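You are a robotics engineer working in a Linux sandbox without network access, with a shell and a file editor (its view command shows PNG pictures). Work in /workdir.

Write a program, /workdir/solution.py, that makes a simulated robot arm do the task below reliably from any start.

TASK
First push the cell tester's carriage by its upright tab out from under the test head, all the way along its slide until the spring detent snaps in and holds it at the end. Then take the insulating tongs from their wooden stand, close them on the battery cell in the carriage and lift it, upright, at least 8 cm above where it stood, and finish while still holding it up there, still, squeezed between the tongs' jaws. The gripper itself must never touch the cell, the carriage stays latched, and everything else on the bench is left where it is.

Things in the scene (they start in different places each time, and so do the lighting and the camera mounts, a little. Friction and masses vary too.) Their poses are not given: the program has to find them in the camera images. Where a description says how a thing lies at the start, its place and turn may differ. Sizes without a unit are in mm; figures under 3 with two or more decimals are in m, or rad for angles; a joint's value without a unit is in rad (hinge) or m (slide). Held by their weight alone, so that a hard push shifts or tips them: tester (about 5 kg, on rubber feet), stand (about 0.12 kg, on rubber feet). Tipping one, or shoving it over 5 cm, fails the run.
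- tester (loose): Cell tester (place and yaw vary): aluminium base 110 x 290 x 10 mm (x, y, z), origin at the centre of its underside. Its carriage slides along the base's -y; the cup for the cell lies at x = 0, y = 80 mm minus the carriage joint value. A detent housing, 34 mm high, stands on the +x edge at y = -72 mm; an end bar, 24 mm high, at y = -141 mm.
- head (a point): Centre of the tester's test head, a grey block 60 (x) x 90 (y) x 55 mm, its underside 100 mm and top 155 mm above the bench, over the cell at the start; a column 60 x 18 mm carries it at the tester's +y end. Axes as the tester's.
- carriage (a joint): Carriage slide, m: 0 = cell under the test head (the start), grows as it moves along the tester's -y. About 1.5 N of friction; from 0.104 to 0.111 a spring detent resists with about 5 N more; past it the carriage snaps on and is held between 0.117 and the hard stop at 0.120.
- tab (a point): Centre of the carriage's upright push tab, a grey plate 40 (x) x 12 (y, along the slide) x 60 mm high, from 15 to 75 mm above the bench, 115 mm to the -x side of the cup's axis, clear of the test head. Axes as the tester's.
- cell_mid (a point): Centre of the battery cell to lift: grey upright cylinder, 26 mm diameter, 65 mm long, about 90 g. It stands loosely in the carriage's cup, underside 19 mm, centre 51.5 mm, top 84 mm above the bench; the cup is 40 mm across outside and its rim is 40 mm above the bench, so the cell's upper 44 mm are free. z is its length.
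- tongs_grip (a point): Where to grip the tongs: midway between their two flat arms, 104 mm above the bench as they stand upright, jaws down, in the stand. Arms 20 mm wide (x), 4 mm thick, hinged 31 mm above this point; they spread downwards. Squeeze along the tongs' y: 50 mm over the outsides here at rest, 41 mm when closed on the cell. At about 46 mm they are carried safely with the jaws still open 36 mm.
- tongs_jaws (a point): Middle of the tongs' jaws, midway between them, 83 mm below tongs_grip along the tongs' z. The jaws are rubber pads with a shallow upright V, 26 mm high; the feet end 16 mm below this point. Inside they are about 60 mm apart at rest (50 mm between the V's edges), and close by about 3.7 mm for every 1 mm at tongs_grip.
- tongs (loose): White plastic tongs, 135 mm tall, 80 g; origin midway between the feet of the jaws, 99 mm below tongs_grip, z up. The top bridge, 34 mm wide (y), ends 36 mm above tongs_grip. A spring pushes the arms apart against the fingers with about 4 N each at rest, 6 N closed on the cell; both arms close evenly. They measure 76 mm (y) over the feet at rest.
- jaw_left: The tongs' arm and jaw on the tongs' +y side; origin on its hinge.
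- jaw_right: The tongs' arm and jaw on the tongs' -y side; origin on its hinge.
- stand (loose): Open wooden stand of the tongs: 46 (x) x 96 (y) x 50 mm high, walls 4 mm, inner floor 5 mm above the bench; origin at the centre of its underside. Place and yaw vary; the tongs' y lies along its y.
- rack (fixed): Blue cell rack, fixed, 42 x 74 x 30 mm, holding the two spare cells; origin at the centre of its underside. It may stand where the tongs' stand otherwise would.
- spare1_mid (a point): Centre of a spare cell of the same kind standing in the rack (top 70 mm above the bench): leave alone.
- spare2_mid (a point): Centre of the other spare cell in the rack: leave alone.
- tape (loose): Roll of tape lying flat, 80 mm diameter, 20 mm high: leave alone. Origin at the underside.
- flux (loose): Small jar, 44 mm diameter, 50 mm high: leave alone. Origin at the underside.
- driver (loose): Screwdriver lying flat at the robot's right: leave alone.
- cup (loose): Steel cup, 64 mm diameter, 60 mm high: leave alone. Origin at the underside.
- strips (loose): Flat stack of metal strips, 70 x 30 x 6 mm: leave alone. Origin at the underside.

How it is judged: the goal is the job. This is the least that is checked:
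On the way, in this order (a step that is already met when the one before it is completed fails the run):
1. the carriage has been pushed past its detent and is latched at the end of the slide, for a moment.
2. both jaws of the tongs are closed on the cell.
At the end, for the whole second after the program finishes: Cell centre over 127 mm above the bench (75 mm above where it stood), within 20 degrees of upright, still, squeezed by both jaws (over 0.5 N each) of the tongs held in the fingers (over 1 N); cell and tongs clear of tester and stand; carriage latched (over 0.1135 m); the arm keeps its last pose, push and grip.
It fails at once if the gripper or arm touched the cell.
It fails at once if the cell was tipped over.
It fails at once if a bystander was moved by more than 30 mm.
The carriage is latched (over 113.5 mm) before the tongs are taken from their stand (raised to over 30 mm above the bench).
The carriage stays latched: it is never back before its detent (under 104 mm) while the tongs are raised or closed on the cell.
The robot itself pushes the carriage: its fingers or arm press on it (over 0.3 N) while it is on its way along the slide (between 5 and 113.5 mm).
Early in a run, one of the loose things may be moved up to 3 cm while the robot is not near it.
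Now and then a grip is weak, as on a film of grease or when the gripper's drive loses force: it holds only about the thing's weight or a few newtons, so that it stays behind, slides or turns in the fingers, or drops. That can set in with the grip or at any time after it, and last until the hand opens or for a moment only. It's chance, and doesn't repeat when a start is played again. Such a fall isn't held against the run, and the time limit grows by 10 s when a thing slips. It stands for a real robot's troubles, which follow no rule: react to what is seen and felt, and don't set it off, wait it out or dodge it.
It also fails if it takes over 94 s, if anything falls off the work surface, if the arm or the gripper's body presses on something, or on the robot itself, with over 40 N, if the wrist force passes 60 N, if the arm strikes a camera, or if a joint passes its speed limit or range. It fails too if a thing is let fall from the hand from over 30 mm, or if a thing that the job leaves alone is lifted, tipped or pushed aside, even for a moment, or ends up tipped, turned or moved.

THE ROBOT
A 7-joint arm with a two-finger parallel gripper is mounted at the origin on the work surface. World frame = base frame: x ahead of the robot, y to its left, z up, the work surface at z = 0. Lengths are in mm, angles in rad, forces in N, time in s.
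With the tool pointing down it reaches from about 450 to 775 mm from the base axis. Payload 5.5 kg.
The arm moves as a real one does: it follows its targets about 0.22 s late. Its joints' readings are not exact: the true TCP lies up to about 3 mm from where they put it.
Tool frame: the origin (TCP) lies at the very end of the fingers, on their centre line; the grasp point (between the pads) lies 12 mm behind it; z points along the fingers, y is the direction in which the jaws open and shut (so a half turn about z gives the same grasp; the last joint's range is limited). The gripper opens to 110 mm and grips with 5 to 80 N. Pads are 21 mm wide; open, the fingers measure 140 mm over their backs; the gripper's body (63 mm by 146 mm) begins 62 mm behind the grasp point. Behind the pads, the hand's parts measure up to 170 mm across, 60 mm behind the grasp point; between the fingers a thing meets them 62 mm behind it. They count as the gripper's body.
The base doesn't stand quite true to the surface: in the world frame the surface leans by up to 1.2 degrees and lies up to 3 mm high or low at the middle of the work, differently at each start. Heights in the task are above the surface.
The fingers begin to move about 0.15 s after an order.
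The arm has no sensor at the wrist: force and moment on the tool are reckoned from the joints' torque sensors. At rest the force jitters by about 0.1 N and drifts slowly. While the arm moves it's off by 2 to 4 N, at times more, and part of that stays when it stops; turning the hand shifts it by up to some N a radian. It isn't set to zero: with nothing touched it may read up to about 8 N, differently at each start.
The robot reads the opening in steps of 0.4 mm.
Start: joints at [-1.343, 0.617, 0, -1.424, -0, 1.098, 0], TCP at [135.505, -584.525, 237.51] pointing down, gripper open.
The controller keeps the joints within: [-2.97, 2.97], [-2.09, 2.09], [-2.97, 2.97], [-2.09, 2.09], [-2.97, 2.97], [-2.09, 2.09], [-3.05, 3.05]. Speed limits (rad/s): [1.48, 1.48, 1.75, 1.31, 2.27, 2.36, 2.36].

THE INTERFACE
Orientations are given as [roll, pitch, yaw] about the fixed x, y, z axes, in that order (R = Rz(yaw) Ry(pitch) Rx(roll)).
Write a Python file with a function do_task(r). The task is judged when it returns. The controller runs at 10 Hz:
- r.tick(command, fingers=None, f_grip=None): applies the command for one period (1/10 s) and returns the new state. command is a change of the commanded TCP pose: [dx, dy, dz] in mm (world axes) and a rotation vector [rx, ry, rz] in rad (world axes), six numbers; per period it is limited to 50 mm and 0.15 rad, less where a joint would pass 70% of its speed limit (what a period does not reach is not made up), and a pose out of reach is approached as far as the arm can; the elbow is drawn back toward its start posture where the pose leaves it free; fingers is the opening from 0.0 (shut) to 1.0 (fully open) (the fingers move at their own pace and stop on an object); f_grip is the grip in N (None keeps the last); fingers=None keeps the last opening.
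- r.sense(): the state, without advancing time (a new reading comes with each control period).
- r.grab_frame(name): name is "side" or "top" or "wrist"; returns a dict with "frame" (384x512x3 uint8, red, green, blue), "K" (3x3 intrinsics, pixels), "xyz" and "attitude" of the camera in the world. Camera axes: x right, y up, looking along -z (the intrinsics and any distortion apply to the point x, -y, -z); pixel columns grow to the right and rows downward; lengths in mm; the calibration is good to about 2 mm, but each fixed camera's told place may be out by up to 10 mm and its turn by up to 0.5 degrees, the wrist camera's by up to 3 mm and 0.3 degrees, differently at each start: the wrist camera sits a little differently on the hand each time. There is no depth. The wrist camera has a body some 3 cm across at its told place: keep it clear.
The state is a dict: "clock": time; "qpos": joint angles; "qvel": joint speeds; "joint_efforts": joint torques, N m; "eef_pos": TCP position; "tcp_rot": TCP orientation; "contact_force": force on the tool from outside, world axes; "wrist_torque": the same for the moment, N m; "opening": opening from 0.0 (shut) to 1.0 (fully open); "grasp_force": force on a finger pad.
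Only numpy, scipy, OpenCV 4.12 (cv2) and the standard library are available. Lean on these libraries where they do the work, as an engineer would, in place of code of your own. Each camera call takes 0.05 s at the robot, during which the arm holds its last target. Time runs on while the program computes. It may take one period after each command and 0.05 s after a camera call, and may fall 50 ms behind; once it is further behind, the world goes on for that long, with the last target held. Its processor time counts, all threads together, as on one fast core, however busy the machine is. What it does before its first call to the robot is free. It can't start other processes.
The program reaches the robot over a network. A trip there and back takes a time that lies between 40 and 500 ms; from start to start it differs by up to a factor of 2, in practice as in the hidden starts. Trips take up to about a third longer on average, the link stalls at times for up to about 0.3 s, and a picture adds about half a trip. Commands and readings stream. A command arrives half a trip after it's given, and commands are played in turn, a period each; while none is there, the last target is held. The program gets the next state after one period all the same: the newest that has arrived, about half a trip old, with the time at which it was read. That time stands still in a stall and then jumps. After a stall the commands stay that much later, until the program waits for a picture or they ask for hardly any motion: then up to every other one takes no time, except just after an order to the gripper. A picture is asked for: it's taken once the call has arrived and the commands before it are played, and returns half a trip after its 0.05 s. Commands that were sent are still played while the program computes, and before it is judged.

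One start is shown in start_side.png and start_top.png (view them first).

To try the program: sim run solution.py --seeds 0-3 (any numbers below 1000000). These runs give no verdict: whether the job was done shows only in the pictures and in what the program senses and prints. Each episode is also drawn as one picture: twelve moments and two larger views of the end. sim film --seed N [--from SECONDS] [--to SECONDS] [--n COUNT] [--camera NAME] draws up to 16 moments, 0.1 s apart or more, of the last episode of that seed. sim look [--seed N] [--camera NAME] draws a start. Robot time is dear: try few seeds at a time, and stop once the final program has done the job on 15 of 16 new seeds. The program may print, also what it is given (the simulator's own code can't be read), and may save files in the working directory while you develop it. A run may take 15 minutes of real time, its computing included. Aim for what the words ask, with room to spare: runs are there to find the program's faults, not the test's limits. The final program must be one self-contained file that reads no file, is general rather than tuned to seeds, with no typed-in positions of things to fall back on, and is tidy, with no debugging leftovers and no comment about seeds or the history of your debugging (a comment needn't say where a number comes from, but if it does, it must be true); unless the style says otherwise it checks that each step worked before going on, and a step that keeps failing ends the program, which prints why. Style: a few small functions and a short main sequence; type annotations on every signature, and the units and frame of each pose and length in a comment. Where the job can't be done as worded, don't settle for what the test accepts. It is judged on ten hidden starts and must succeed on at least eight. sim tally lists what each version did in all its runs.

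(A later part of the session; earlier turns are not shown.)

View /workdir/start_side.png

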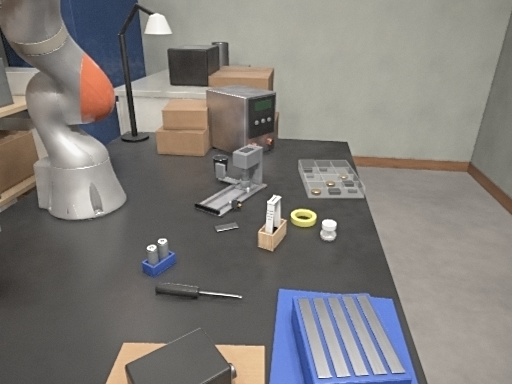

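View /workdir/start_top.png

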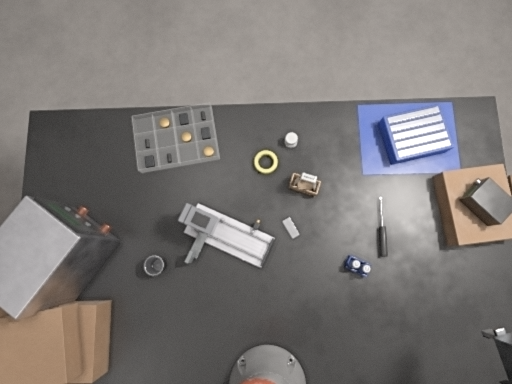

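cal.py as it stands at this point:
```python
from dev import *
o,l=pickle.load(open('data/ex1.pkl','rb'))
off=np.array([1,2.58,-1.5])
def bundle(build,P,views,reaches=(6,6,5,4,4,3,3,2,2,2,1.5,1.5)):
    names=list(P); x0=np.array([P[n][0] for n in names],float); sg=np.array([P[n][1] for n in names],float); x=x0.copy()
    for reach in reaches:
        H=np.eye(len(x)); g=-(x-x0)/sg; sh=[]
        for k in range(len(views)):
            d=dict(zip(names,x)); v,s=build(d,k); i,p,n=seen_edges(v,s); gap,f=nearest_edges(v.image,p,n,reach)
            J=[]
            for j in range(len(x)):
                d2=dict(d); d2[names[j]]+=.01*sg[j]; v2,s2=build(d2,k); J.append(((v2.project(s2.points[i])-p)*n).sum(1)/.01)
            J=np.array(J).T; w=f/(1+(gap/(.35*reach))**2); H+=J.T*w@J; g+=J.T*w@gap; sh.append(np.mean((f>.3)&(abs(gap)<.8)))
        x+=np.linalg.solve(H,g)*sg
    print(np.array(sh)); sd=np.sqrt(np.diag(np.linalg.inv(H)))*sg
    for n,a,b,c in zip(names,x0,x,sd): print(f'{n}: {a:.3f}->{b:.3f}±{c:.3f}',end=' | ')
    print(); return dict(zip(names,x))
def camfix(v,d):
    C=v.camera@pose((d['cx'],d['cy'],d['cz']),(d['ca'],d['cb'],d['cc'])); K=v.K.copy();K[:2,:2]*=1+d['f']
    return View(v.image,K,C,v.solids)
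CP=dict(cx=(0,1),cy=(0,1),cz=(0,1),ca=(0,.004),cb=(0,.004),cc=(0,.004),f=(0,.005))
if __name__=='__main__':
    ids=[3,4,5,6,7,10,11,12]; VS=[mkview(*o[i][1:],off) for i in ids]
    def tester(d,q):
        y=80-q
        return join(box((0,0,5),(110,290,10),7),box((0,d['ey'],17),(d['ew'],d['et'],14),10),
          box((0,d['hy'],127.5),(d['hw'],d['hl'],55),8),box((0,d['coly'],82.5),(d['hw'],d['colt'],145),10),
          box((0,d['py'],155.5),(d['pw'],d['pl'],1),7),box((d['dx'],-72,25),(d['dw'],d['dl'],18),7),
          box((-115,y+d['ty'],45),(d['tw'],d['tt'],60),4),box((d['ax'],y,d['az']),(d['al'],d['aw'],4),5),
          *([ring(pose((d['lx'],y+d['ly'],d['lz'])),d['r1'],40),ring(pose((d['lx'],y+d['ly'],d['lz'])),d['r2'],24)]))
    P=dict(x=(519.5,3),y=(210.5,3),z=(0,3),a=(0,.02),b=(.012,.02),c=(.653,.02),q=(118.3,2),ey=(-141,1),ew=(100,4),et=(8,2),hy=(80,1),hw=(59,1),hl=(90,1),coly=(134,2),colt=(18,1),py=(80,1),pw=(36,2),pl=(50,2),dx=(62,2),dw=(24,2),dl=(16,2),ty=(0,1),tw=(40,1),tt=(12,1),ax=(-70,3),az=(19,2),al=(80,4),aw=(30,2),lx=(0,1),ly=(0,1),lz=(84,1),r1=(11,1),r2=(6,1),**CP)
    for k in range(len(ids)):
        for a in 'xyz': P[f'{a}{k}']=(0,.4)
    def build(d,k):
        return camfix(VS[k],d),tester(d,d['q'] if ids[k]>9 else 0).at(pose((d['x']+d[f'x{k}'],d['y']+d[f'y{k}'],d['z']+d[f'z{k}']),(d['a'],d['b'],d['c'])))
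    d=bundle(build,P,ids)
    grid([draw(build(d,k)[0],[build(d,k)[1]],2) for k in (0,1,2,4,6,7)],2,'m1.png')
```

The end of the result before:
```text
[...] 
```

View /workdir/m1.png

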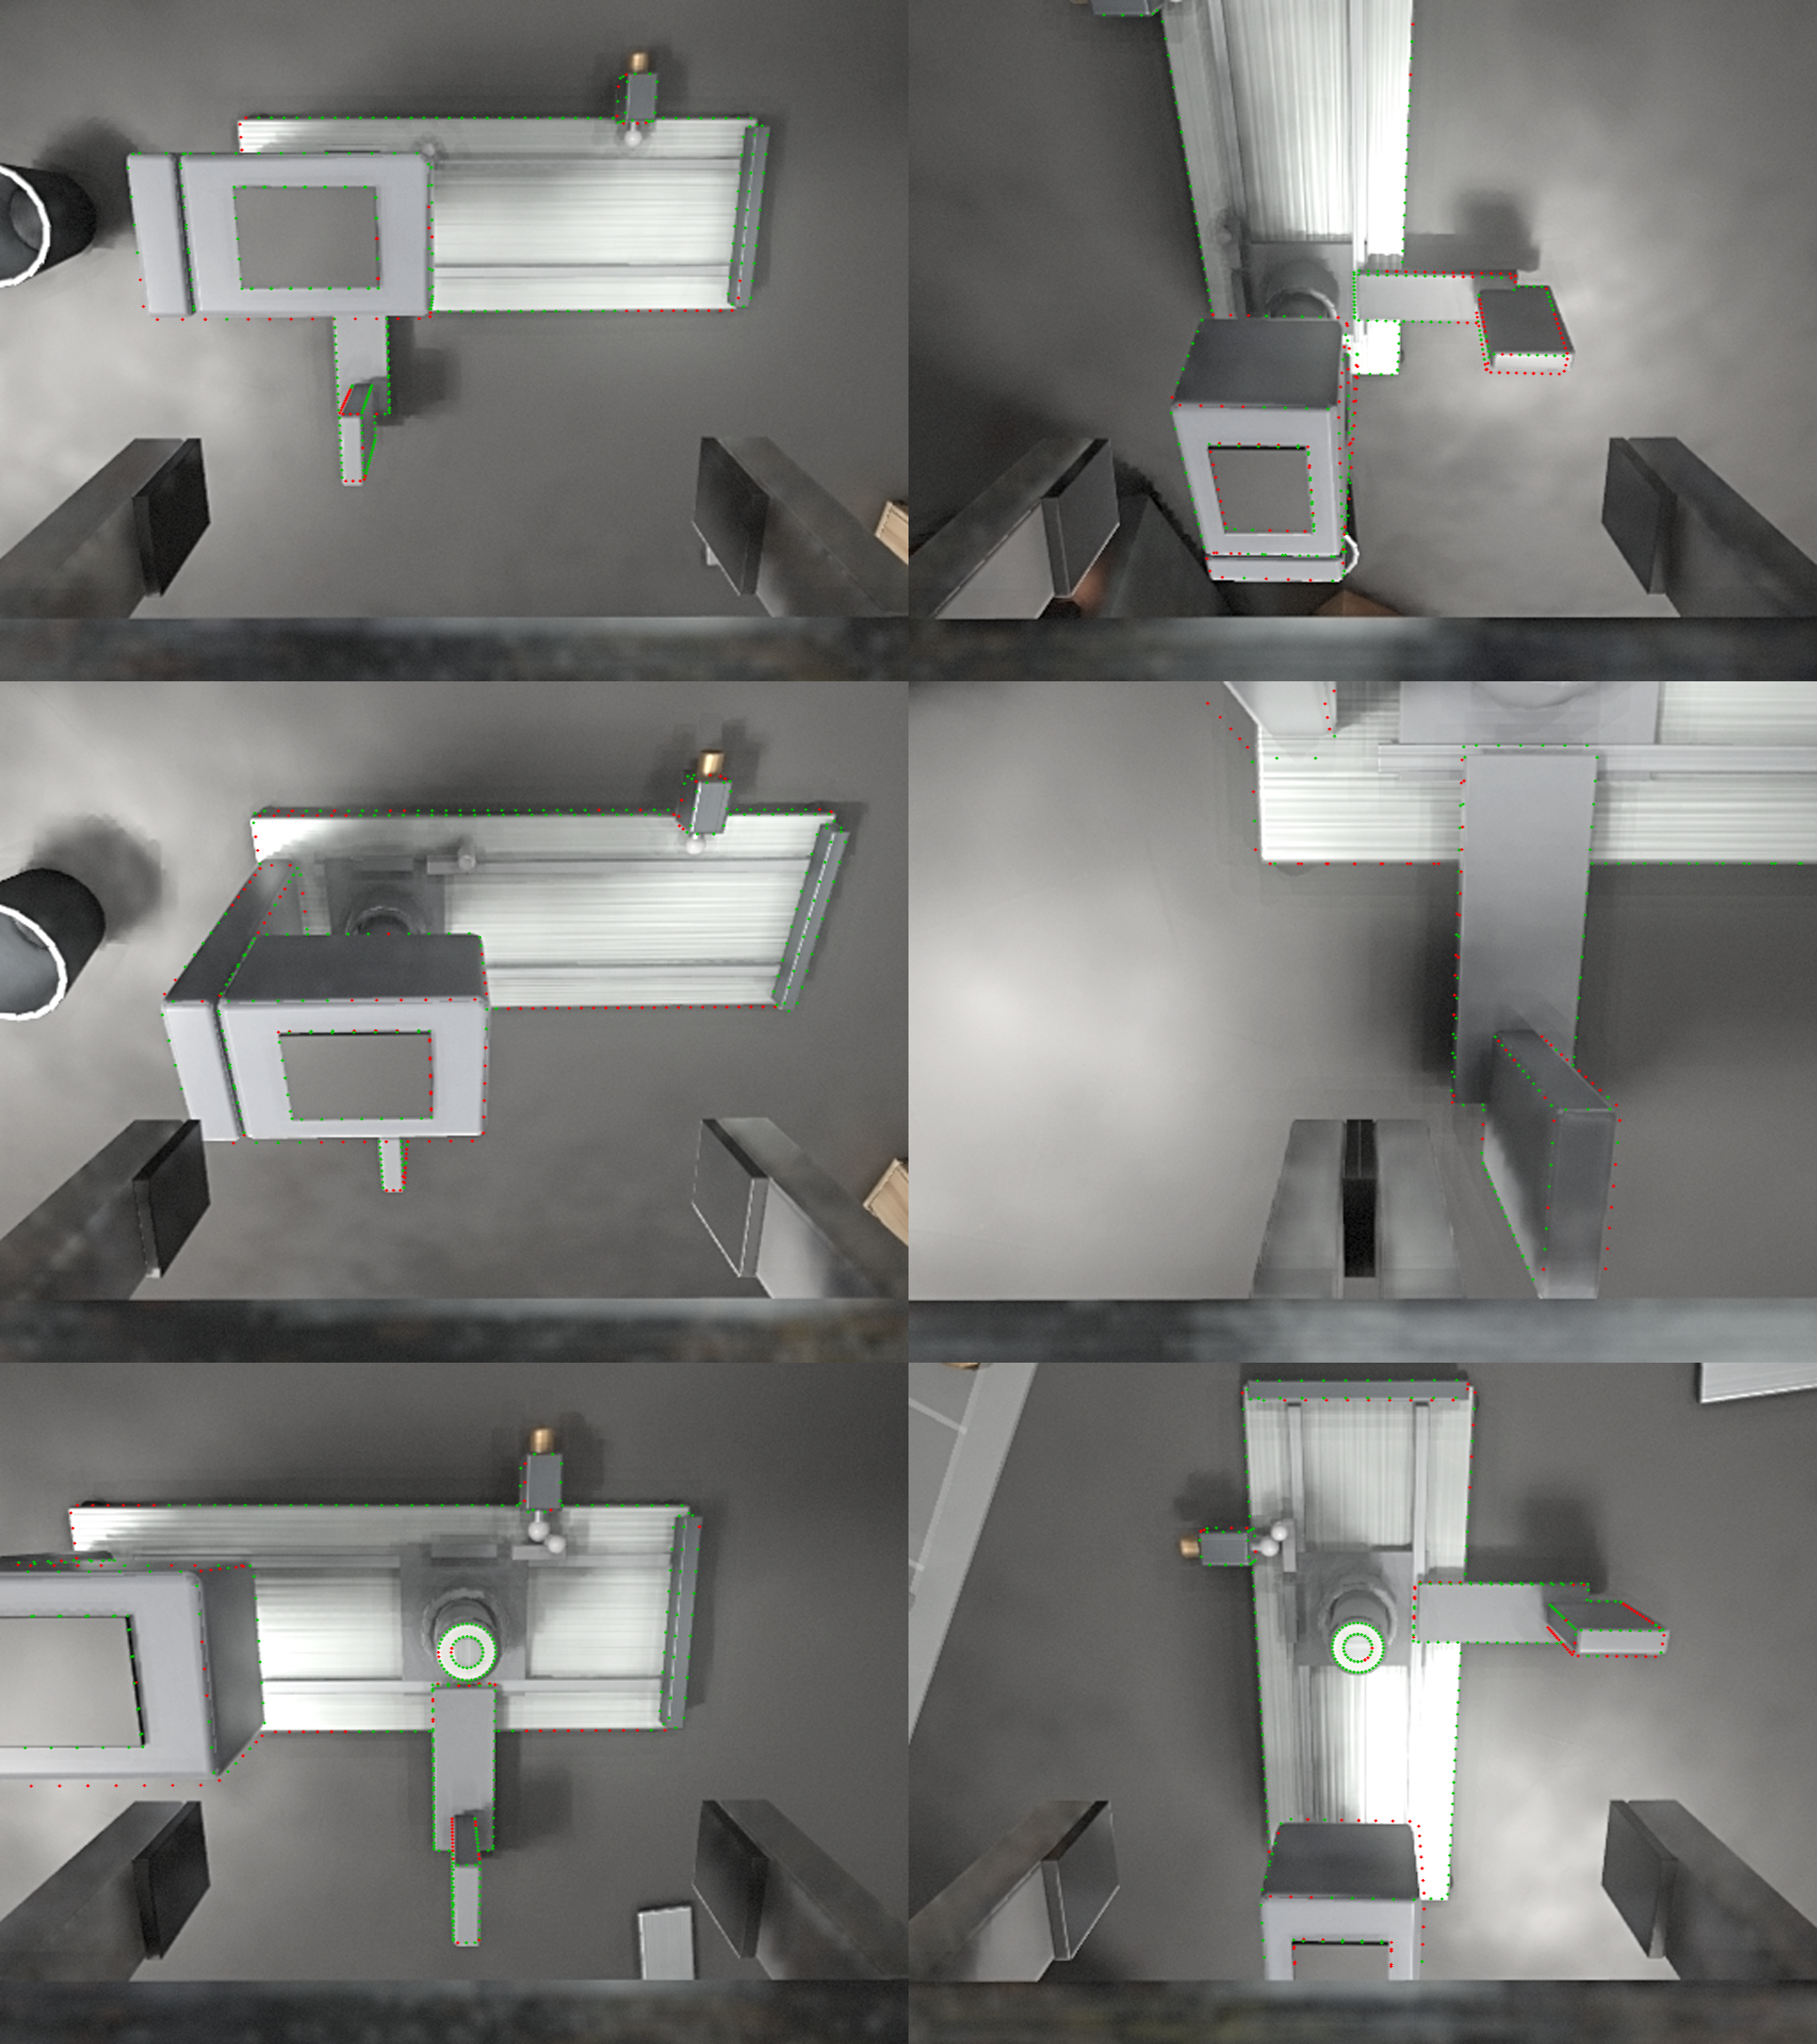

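```bash
cd /workdir; python3 - <<'E'
s=open('cal.py').read()
s=s.replace("""    return View(v.image,K,C,v.solids)""","""    K[0,2]+=d['u0'];K[1,2]+=d['v0']
    w=DV(v.image,K,C,v.solids); w.k1=d['k1']; return w
class DV(View):
    def project(s,P):
        c=(P-s.camera[:3,3])@s.camera[:3,:3]; n=c[...,:2]/c[...,2:]; n=n*(1+s.k1*np.minimum((n**2).sum(-1,keepdims=True),1)); return n*s.K[0,0]+s.K[:2,2]""")
s=s.replace("f=(0,.005))","f=(0,.005),k1=(0,.05),u0=(0,1),v0=(0,1))")
s=s.replace("box((0,d['hy']","box((d['hx'],d['hy']").replace("box((0,d['coly']","box((d['hx'],d['coly']").replace("box((0,d['py'],155.5)","box((d['hx'],d['py'],d['pz'])").replace("(-115,y+d['ty'],45)","(d['tx'],y+d['ty'],d['tz'])")
s=s.replace("P=dict(x=","P=dict(hx=(2,3),pz=(155.5,1),tx=(-115,1),tz=(45,1),x=").replace("al=(80,4)","al=(85,4)").replace("ax=(-70,3)","ax=(-72,3)")
open('cal.py','w').write(s)
E
OMP_NUM_THREADS=1 python3 cal.py
```

View /workdir/m1.png

```text
[0.92 0.89 0.8  0.87 0.79 0.9  0.85 0.87]
hx: 2.000->4.501±0.175 | pz: 155.500->157.605±0.209 | tx: -115.000->-116.271±0.179 | tz: 45.000->45.420±0.304 | x: 519.500->520.488±0.240 | y: 210.500->210.614±0.288 | z: 0.000->1.753±0.806 | a: 0.000->0.011±0.001 | b: 0.012->0.012±0.001 | c: 0.653->0.655±0.002 | q: 118.300->118.530±0.137 | ey: -141.000->-142.433±0.185 | ew: 100.000->100.032±0.468 | et: 8.000->7.295±0.172 | hy: 80.000->81.038±0.186 | hw: 59.000->59.331±0.117 | hl: 90.000->87.966±0.188 | coly: 134.000->134.042±0.188 | colt: 18.000->18.007±0.210 | py: 80.000->80.275±0.214 | pw: 36.000->36.613±0.118 | pl: 50.000->50.493±0.187 | dx: 62.000->64.071±0.170 | dw: 24.000->22.360±0.301 | dl: 16.000->15.431±0.316 | ty: 0.000->0.158±0.084 | tw: 40.000->39.325±0.193 | tt: 12.000->10.736±0.105 | ax: -72.000->-72.413±0.166 | az: 19.000->19.910±0.340 | al: 85.000->87.728±0.298 | aw: 30.000->30.424±0.107 | lx: 0.000->-0.899±0.140 | ly: 0.000->0.485±0.145 | lz: 84.000->84.859±0.489 | r1: 11.000->10.946±0.077 | r2: 6.000->6.105±0.106 | cx: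 0.000->-1.177±0.370 | cy: 0.000->0.096±0.470 | cz: 0.000->-0.865±0.755 | ca: 0.000->0.005±0.002 | cb: 0.000->0.004±0.001 | cc: 0.000->-0.001±0.002 | f: 0.000->-0.006±0.002 | k1: 0.000->-0.009±0.004 | u0: 0.000->-0.345±0.539 | v0: 0.000->-0.954±0.665 | x0: 0.000->-0.089±0.191 | y0: 0.000->-0.016±0.198 | z0: 0.000->0.074±0.269 | x1: 0.000->0.219±0.297 | y1: 0.000->0.387±0.314 | z1: 0.000->0.158±0.266 | x2: 0.000->-0.199±0.249 | y2: 0.000->-0.320±0.228 | z2: 0.000->-0.116±0.242 | x3: 0.000->0.226±0.191 | y3: 0.000->-0.037±0.228 | z3: 0.000->-0.107±0.334 | x4: 0.000->0.645±0.215 | y4: 0.000->-0.723±0.275 | z4: 0.000->-0.333±0.325 | x5: 0.000->-0.241±0.188 | y5: 0.000->0.552±0.196 | z5: 0.000->0.156±0.245 | x6: 0.000->-0.202±0.194 | y6: 0.000->0.505±0.215 | z6: 0.000->0.124±0.252 | x7: 0.000->-0.341±0.298 | y7: 0.000->-0.345±0.307 | z7: 0.000->0.076±0.262 |
```

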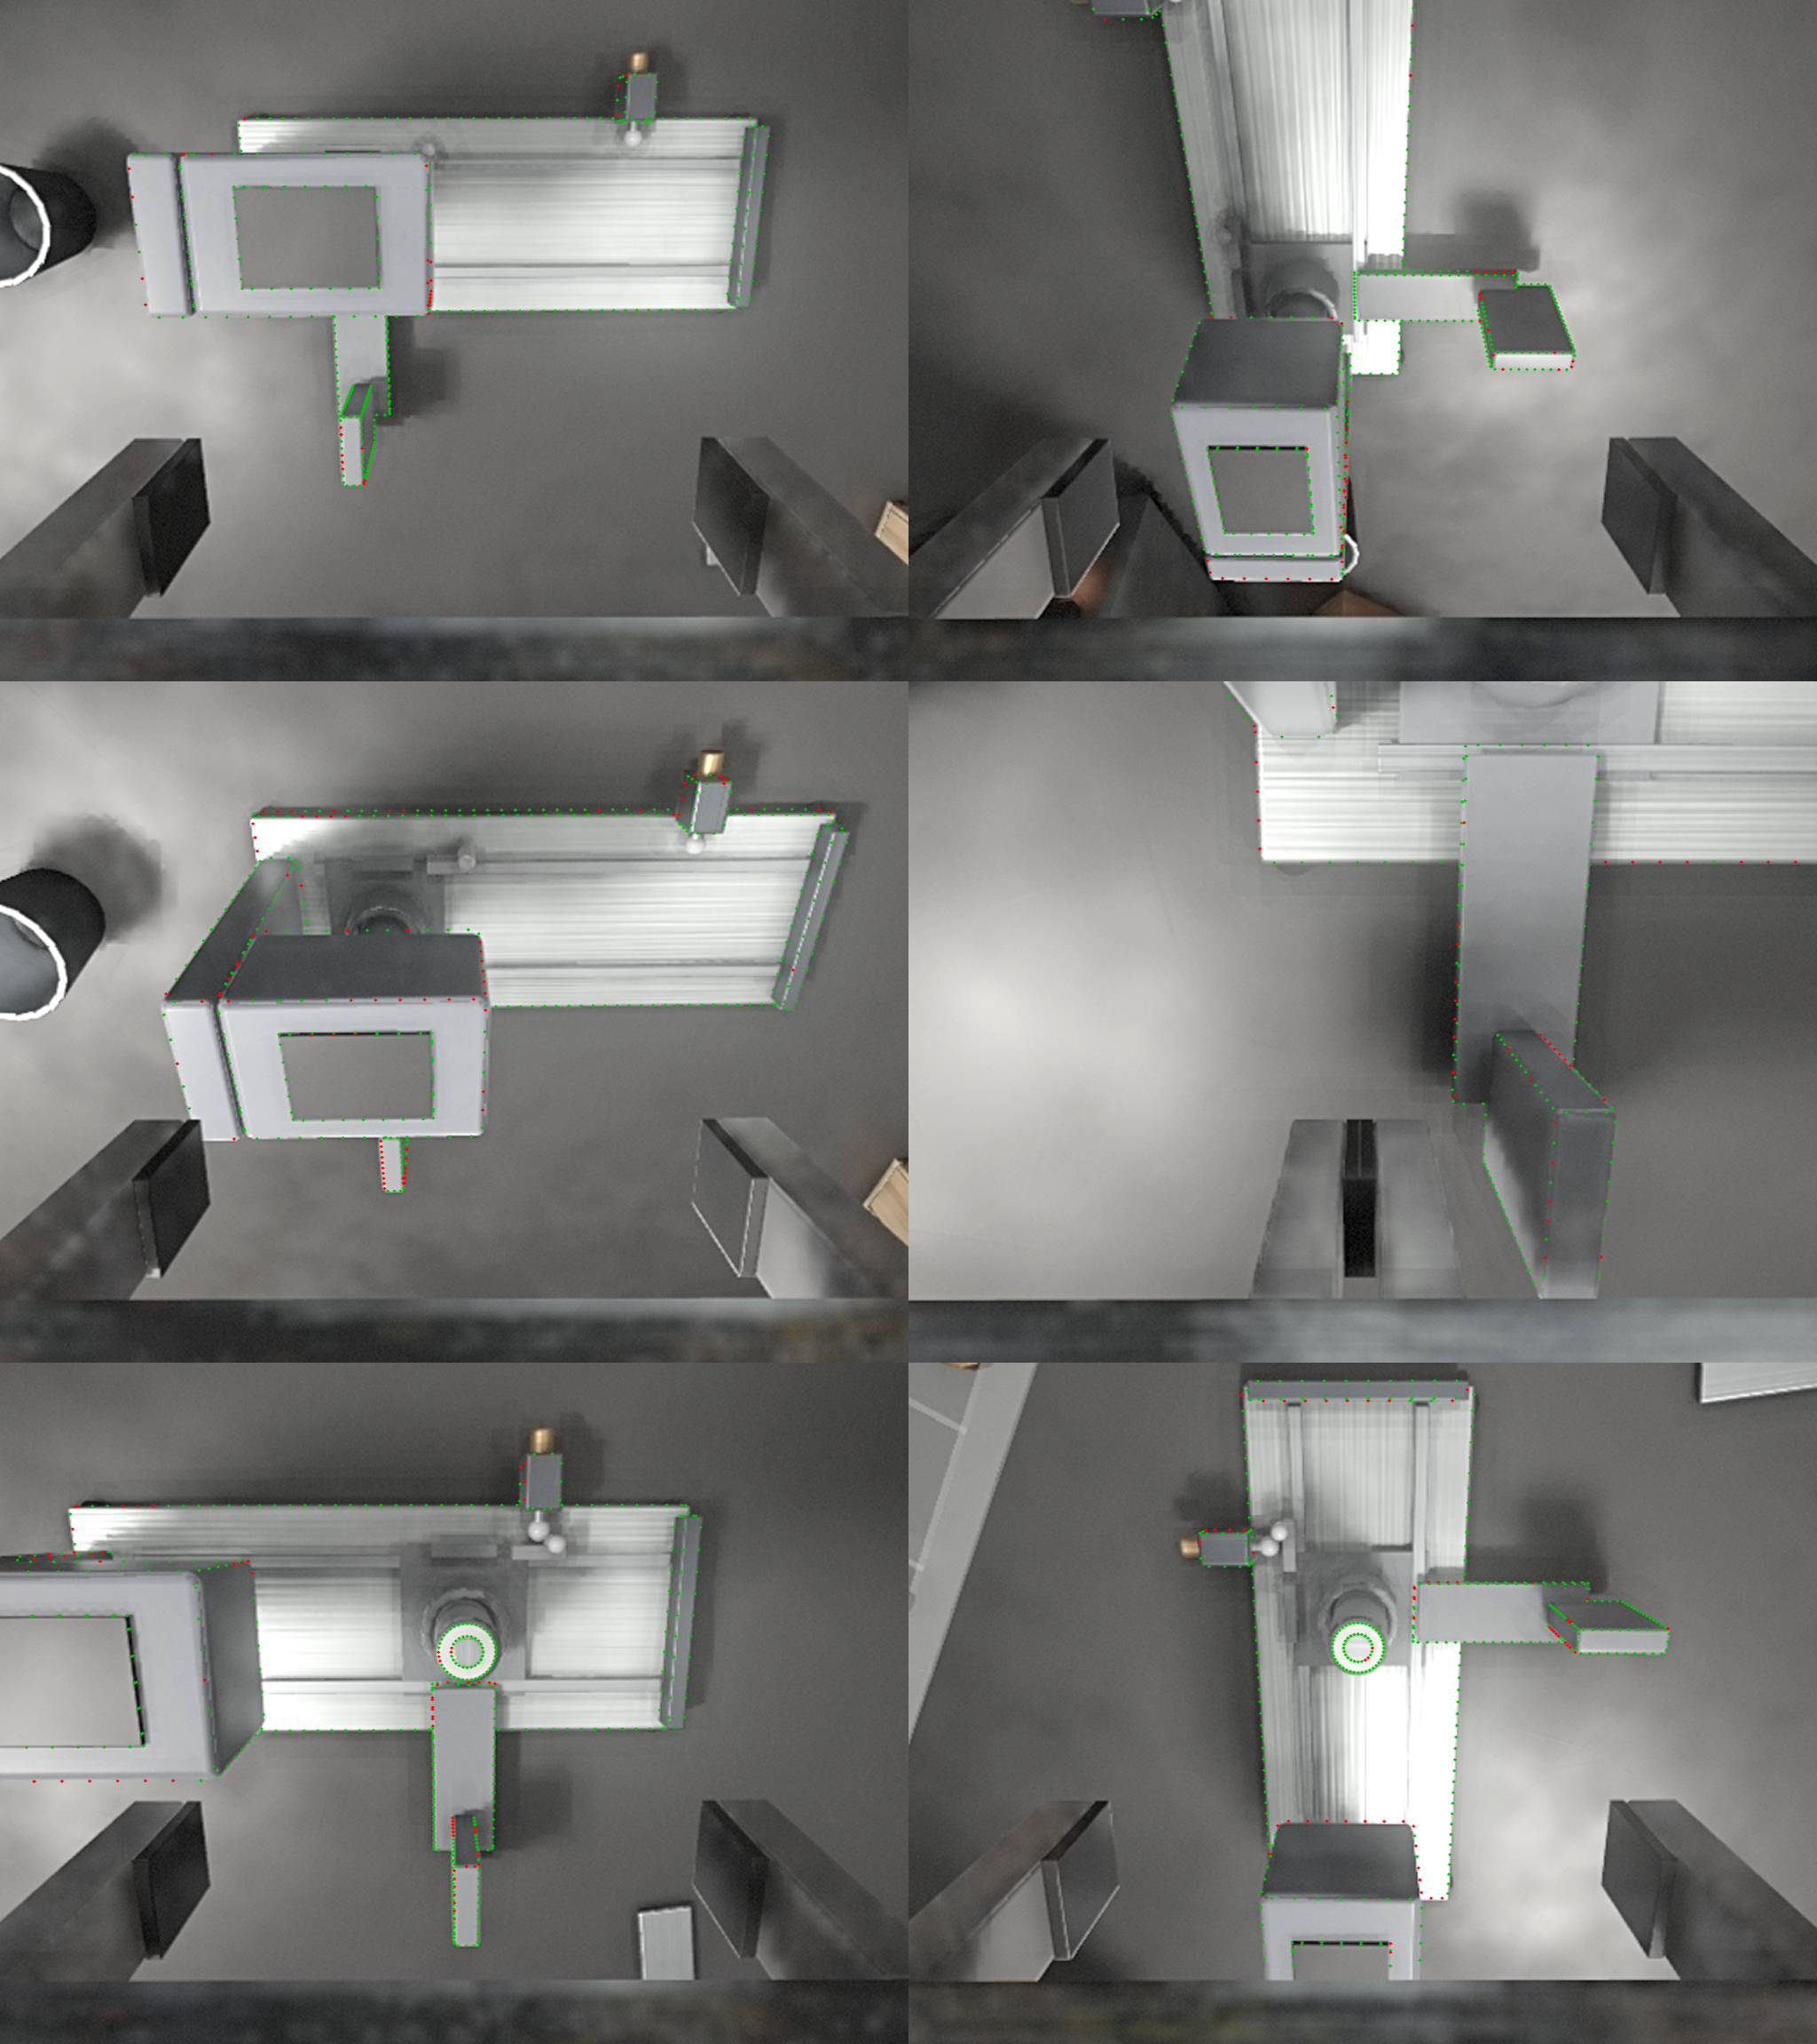

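```bash
cd /workdir; cat > cal2.py <<'E'
from cal import *
from scipy.optimize import least_squares
ids=[0,1,2,13,14,16,19,20]; VS=[mkview(*o[i][1:],off,i<15) for i in ids]
TT=[pose(o[i][2]['eef_pos'],o[i][2]['tcp_rot']) for i in ids]
def tongs(d,c):
    half=join(box((0,0,-d['al']/2),(d['aw'],d['at'],d['al']),3),
      *[box((0,0,0),(d['pw'],d['pt'],d['ph']),2).at(pose((d['px']*s,d['py'],d['pz']),(0,0,-d['pa']*s))) for s in (-1,1)],
      ring(pose((d['kx'],0,0),(0,np.pi/2,0)),d['kr'],24)).at(pose((0,d['hy'],31),(d['ra']-c/114,0,0)))
    other=half.at(np.diag([1,-1,1,1.]))
    return join(half,other,box((0,0,d['bz']),(d['bw'],29,d['bh']),2),box((0,0,d['sz']),(d['sw'],29,.5),2))
P=dict(al=(130,2),aw=(20,.5),at=(4,.3),pw=(14,2),pt=(3,1),ph=(26,.3),px=(6.5,1),py=(-5.5,1),pz=(-114,.5),pa=(.35,.1),kx=(11,1),kr=(4.5,.5),hy=(19,.5),ra=(.131,.01),bz=(32,1),bw=(20,1),bh=(6,2),sz=(35.5,1),sw=(3.5,1),
  x=(532.3,2),y=(-166.3,2),z=(105,2),a=(.008,.01),b=(.01,.01),c=(.45,.02),sx=(534,2),sy=(-165,2),sz_=(2,2),sc=(.472,.02),w=(46,1),l=(96,1),t=(4,.5),**CP)
d0={k:v[0] for k,v in P.items()}
G=lambda k:TT[k]@pose((0,0,-12),(0,np.pi,0))
def res(x):
    F=G(5)@pose(x[:3],x[3:6]); y=19+130*np.sin(.131-x[6]/114)
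    p=VS[5].project(carry(F,[(11,19,31),(11,-19,31),(10,y,-99),(10,-y,-99)]))
    return np.r_[(p-[(181.5,317.5),(319.5,329),(221.5,195.5),(301.5,201.5)]).ravel(),x[:3]*.01]
x=least_squares(res,np.r_[np.zeros(6),7]);print(x.x,x.fun);x=x.x
P.update(hx=(x[0],2),hy_=(x[1],2),hz=(x[2],2),ha=(x[3],.02),hb=(x[4],.02),hc=(x[5],.02),c5=(x[6],2),c6=(x[6]+3,2),c7=(x[6]+6.2,2))
for k in range(len(ids)):
    for a in 'xyz': P[f'{a}{k}']=(0,.4 if k<5 else .1)
def build(d,k):
    e=np.array([d[f'{a}{k}'] for a in 'xyz'])
    if k<5:
        st=join(*[box(((d['w']-d['t'])/2*s,0,25.5),(d['t'],d['l'],49),4) for s in (-1,1)],*[box((0,(d['l']-d['t'])/2*s,25.5),(d['w']-2*d['t'],d['t'],49),4) for s in (-1,1)])
        s=join(tongs(d,0).at(pose(e+(d['x'],d['y'],d['z']),(d['a'],d['b'],d['c']))),st.at(pose(e+(d['sx'],d['sy'],d['sz_']),(d['a'],d['b'],d['sc']))))
    else: s=tongs(d,d[f'c{k}']).at(G(k)@pose(e+(d['hx'],d['hy_'],d['hz']),(d['ha'],d['hb'],d['hc'])))
    return camfix(VS[k],d),s
d=bundle(build,P,ids,(4,4,3,3,3,2,2,2,1.5,1.5,1.5))
grid([draw(build(d,k)[0],[build(d,k)[1]],4,c) for k,c in ((0,(170,40,360,270)),(1,(170,40,360,270)),(2,(170,40,360,270)),(4,(170,130,360,360)),(5,(160,130,350,360)),(7,(160,130,350,360)))],3,'m2.png')
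E
OMP_NUM_THREADS=1 python3 cal2.py
```

View /workdir/m2.png

```text
[-3.31  0.34  2.88 -0.04  0.01 -0.07 10.31] [-0.01  0.04  0.   -0.04  0.01 -0.07 -0.    0.07 -0.03  0.    0.03]
Traceback (most recent call last):
  File "/workdir/cal2.py", line 30, in <module>
    d=bundle(build,P,ids,(4,4,3,3,3,2,2,2,1.5,1.5,1.5))
  File "/workdir/cal.py", line 12, in bundle
    d2=dict(d); d2[names[j]]+=.01*sg[j]; v2,s2=build(d2,k); J.append(((v2.project(s2.points[i])-p)*n).sum(1)/.01)
                                                                                  ~~~~~~~~~^^^
IndexError: index 1463 is out of bounds for axis 0 with size 1456
```

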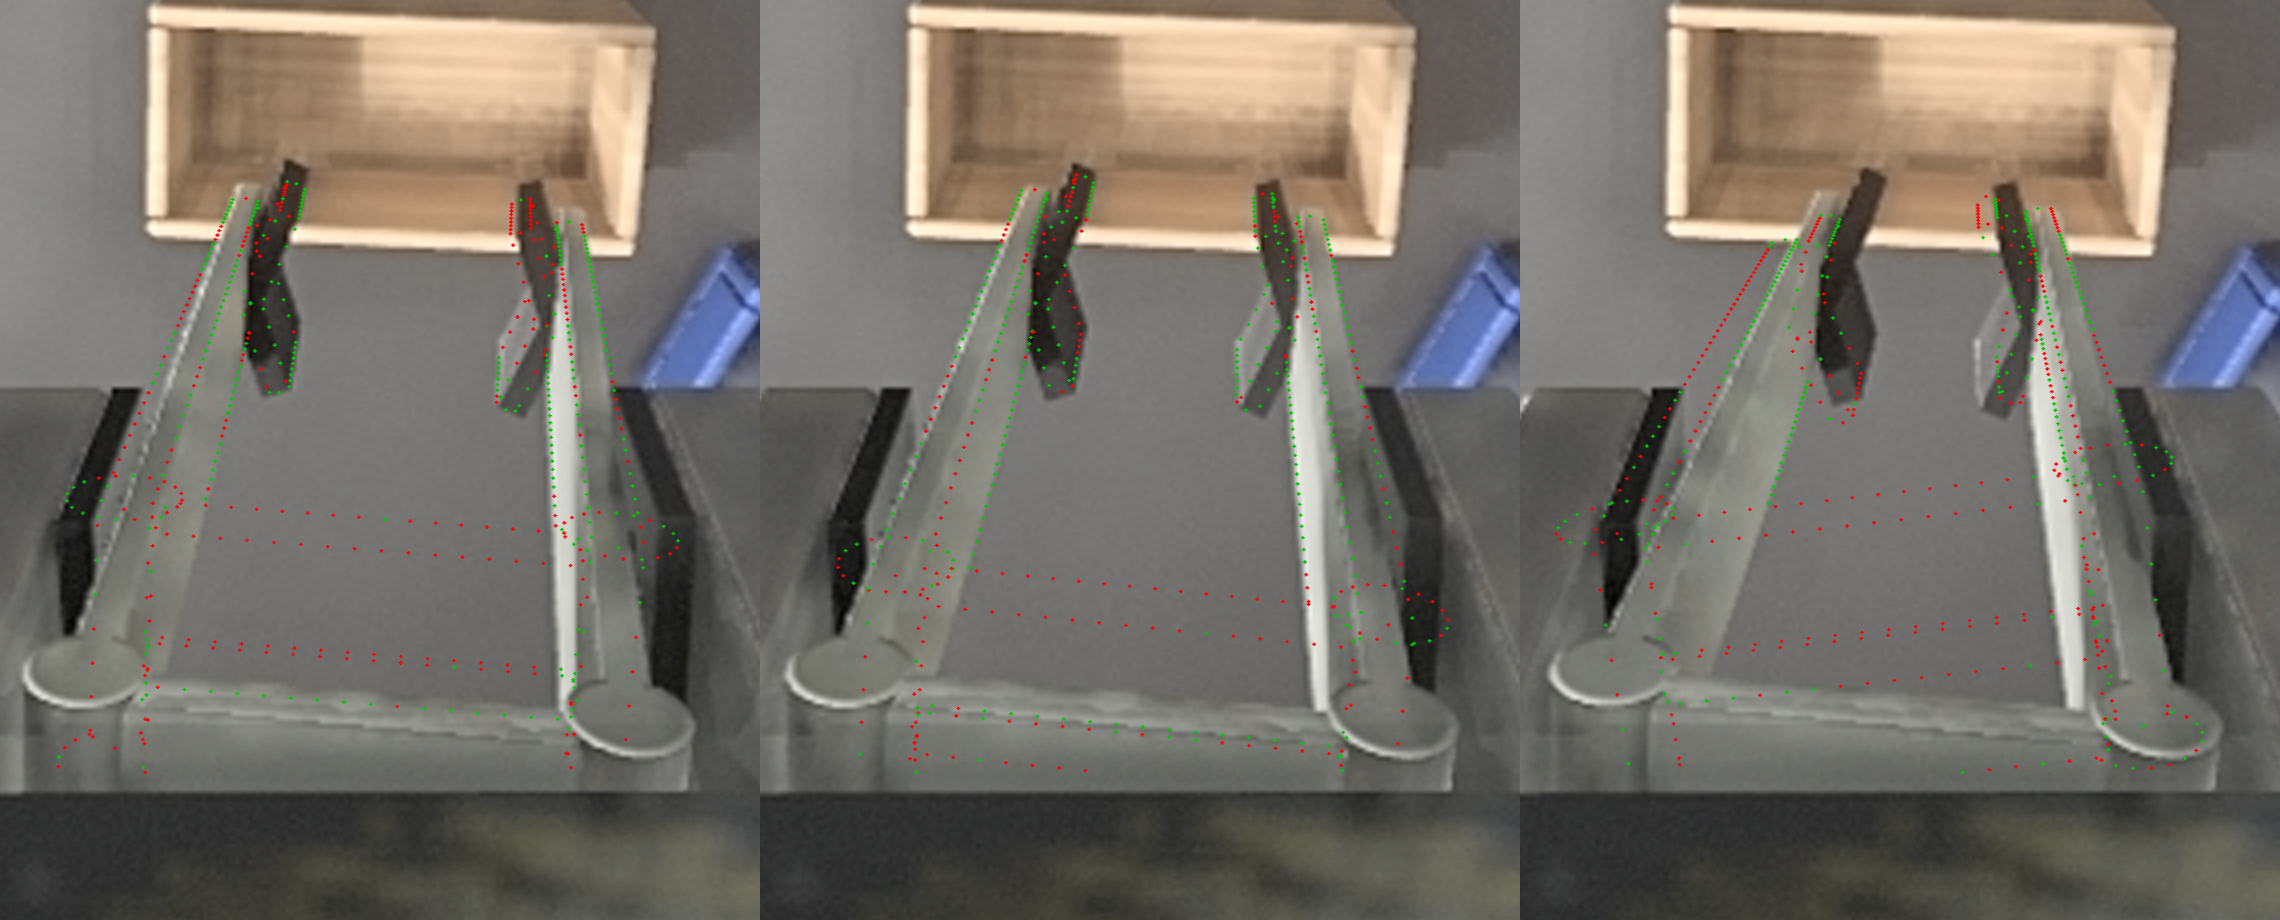

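```bash
cd /workdir; sed -i 's/+=.01\*sg\[j\]/+=1e-5*sg[j]/; s#sum(1)/.01)#sum(1)/1e-5)#; s/x=x0.copy()/x=x0+1e-3*sg/' cal.py; OMP_NUM_THREADS=1 python3 cal2.py
```

View /workdir/m2.png

```text
[-3.31  0.34  2.88 -0.04  0.01 -0.07 10.31] [-0.01  0.04  0.   -0.04  0.01 -0.07 -0.    0.07 -0.03  0.    0.03]
Traceback (most recent call last):
  File "/workdir/cal2.py", line 30, in <module>
    d=bundle(build,P,ids,(4,4,3,3,3,2,2,2,1.5,1.5,1.5))
  File "/workdir/cal.py", line 12, in bundle
    d2=dict(d); d2[names[j]]+=1e-5*sg[j]; v2,s2=build(d2,k); J.append(((v2.project(s2.points[i])-p)*n).sum(1)/1e-5)
                                                                                   ~~~~~~~~~^^^
IndexError: index 1463 is out of bounds for axis 0 with size 1456
```

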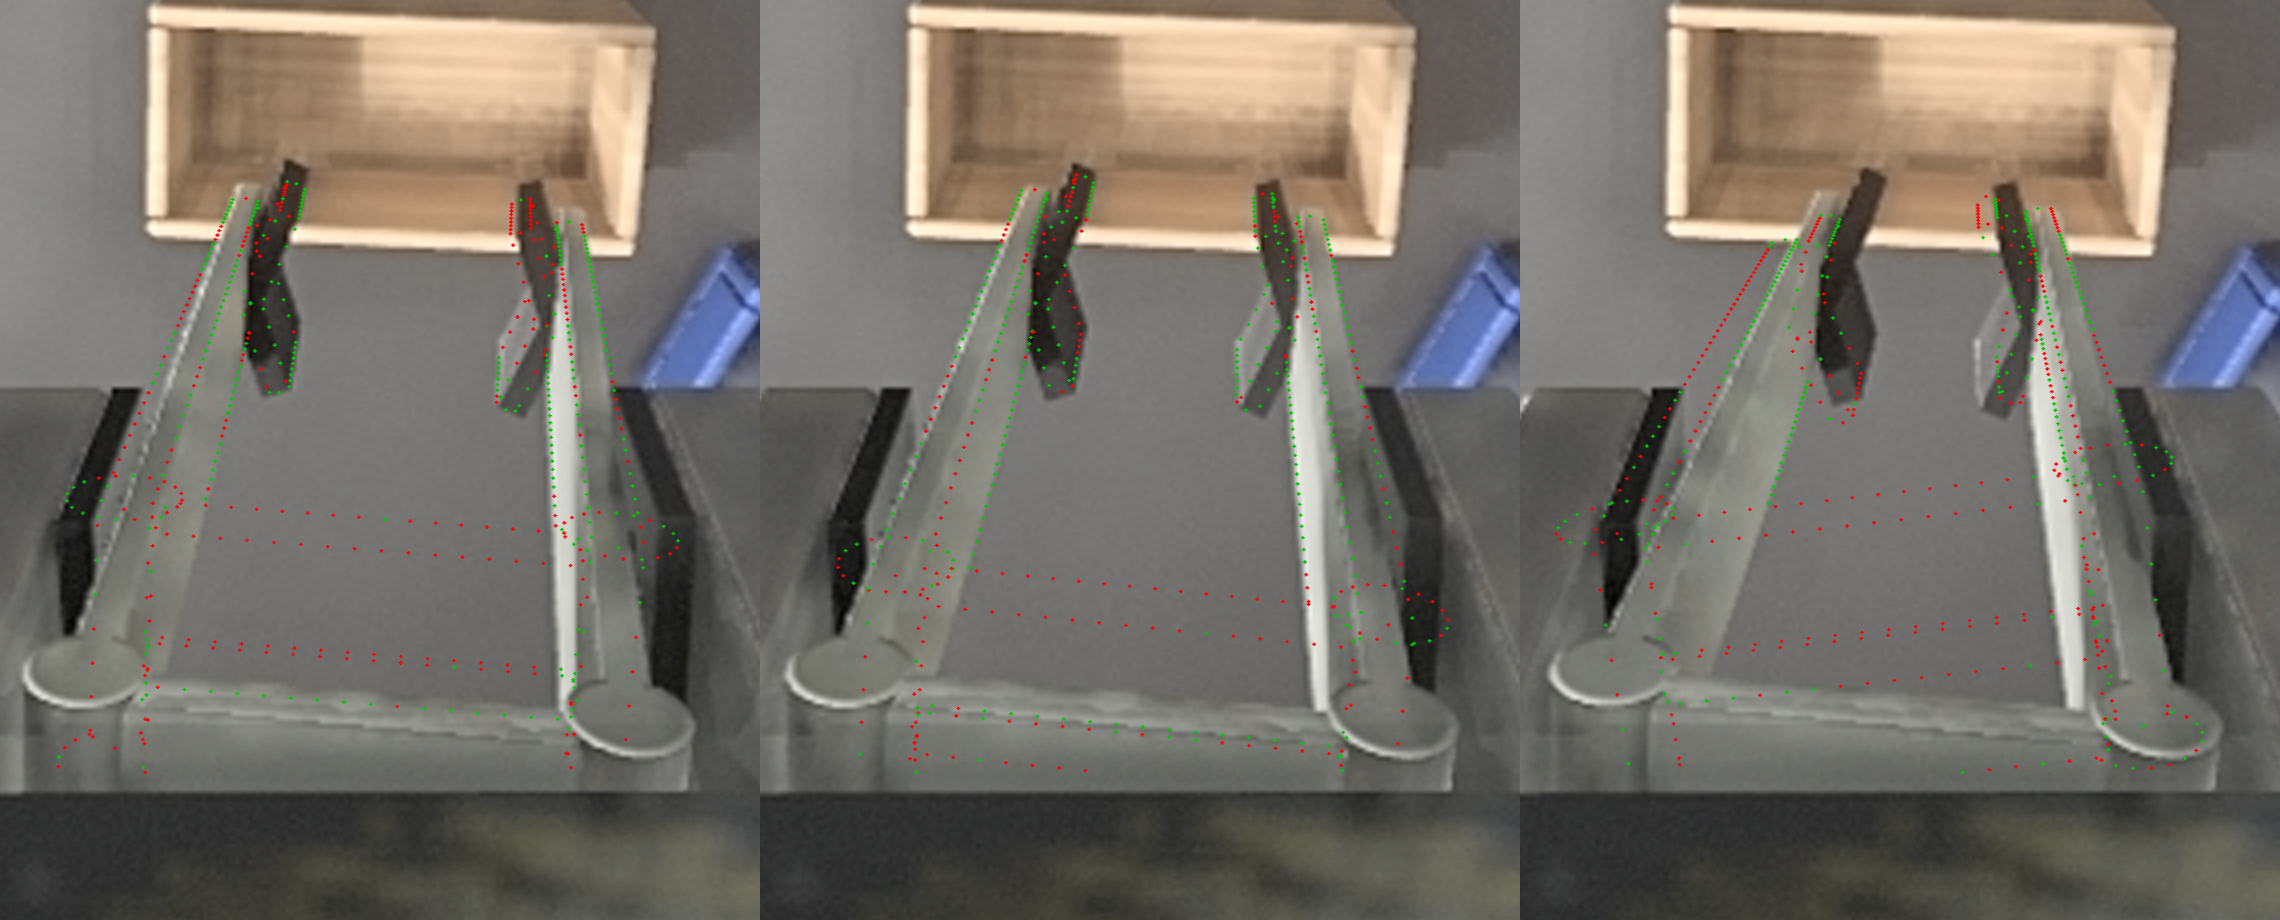

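```bash
cd /workdir; sed -i 's/x=x0+1e-3\*sg/x=x0+1e-2*sg*np.random.rand(len(sg))/' cal.py; OMP_NUM_THREADS=1 python3 cal2.py
```

```text
[-3.31  0.34  2.88 -0.04  0.01 -0.07 10.31] [-0.01  0.04  0.   -0.04  0.01 -0.07 -0.    0.07 -0.03  0.    0.03]
[0.82 0.77 0.88 0.8  0.83 0.83 0.84 0.83]
al: 130.000->127.830±1.053 | aw: 20.000->19.765±0.117 | at: 4.000->3.971±0.037 | pw: 14.000->14.475±0.190 | pt: 3.000->3.816±0.062 | ph: 26.000->25.899±0.261 | px: 6.500->6.177±0.090 | py: -5.500->-4.201±0.060 | pz: -114.000->-114.455±0.328 | pa: 0.350->0.334±0.008 | kx: 11.000->9.689±0.077 | kr: 4.500->4.466±0.039 | hy: 19.000->19.214±0.064 | ra: 0.131->0.125±0.001 | bz: 32.000->32.625±0.140 | bw: 20.000->19.204±0.121 | bh: 6.000->3.444±0.113 | sz: 35.500->36.707±0.196 | sw: 3.500->4.364±0.093 | x: 532.300->534.330±0.291 | y: -166.300->-166.581±0.346 | z: 105.000->104.922±0.603 | a: 0.008->0.000±0.001 | b: 0.010->0.013±0.001 | c: 0.450->0.452±0.002 | sx: 534.000->534.535±0.305 | sy: -165.000->-165.751±0.360 | sz_: 2.000->3.288±0.654 | sc: 0.472->0.469±0.002 | w: 46.000->45.055±0.150 | l: 96.000->94.990±0.269 | t: 4.000->3.632±0.054 | cx: 0.000->-0.315±0.426 | cy: 0.000->1.061±0.492 | cz: 0.000->0.291±0.669 | ca: 0.000->0.002±0.002 | cb: 0.000->0.003±0.002 | cc: 0.000->0.006±0.001 | f: 0.000->0.005±0.003 | k1: 0.000->-0.019±0.012 | u0: 0.000->-0.014±0.778 | v0: 0.000->1.010±0.817 | hx: -3.305->-4.237±0.374 | hy_: 0.342->0.312±0.346 | hz: 2.882->-0.540±0.629 | ha: -0.039->-0.052±0.001 | hb: 0.014->0.002±0.002 | hc: -0.071->-0.082±0.002 | c5: 10.308->9.878±0.073 | c6: 13.308->13.249±0.073 | c7: 16.508->16.928±0.079 | x0: 0.000->-0.086±0.222 | y0: 0.000->-0.158±0.213 | z0: 0.000->0.279±0.297 | x1: 0.000->-0.077±0.296 | y1: 0.000->0.287±0.240 | z1: 0.000->0.171±0.252 | x2: 0.000->-0.042±0.375 | y2: 0.000->-0.255±0.369 | z2: 0.000->0.194±0.312 | x3: 0.000->0.324±0.225 | y3: 0.000->0.311±0.217 | z3: 0.000->-0.261±0.300 | x4: 0.000->-0.017±0.226 | y4: 0.000->-0.226±0.223 | z4: 0.000->-0.335±0.290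 | x5: 0.000->0.019±0.076 | y5: 0.000->0.305±0.062 | z5: 0.000->-0.007±0.088 | x6: 0.000->0.004±0.076 | y6: 0.000->0.033±0.062 | z6: 0.000->0.007±0.088 | x7: 0.000->-0.026±0.076 | y7: 0.000->-0.339±0.063 | z7: 0.000->-0.008±0.089 |
```

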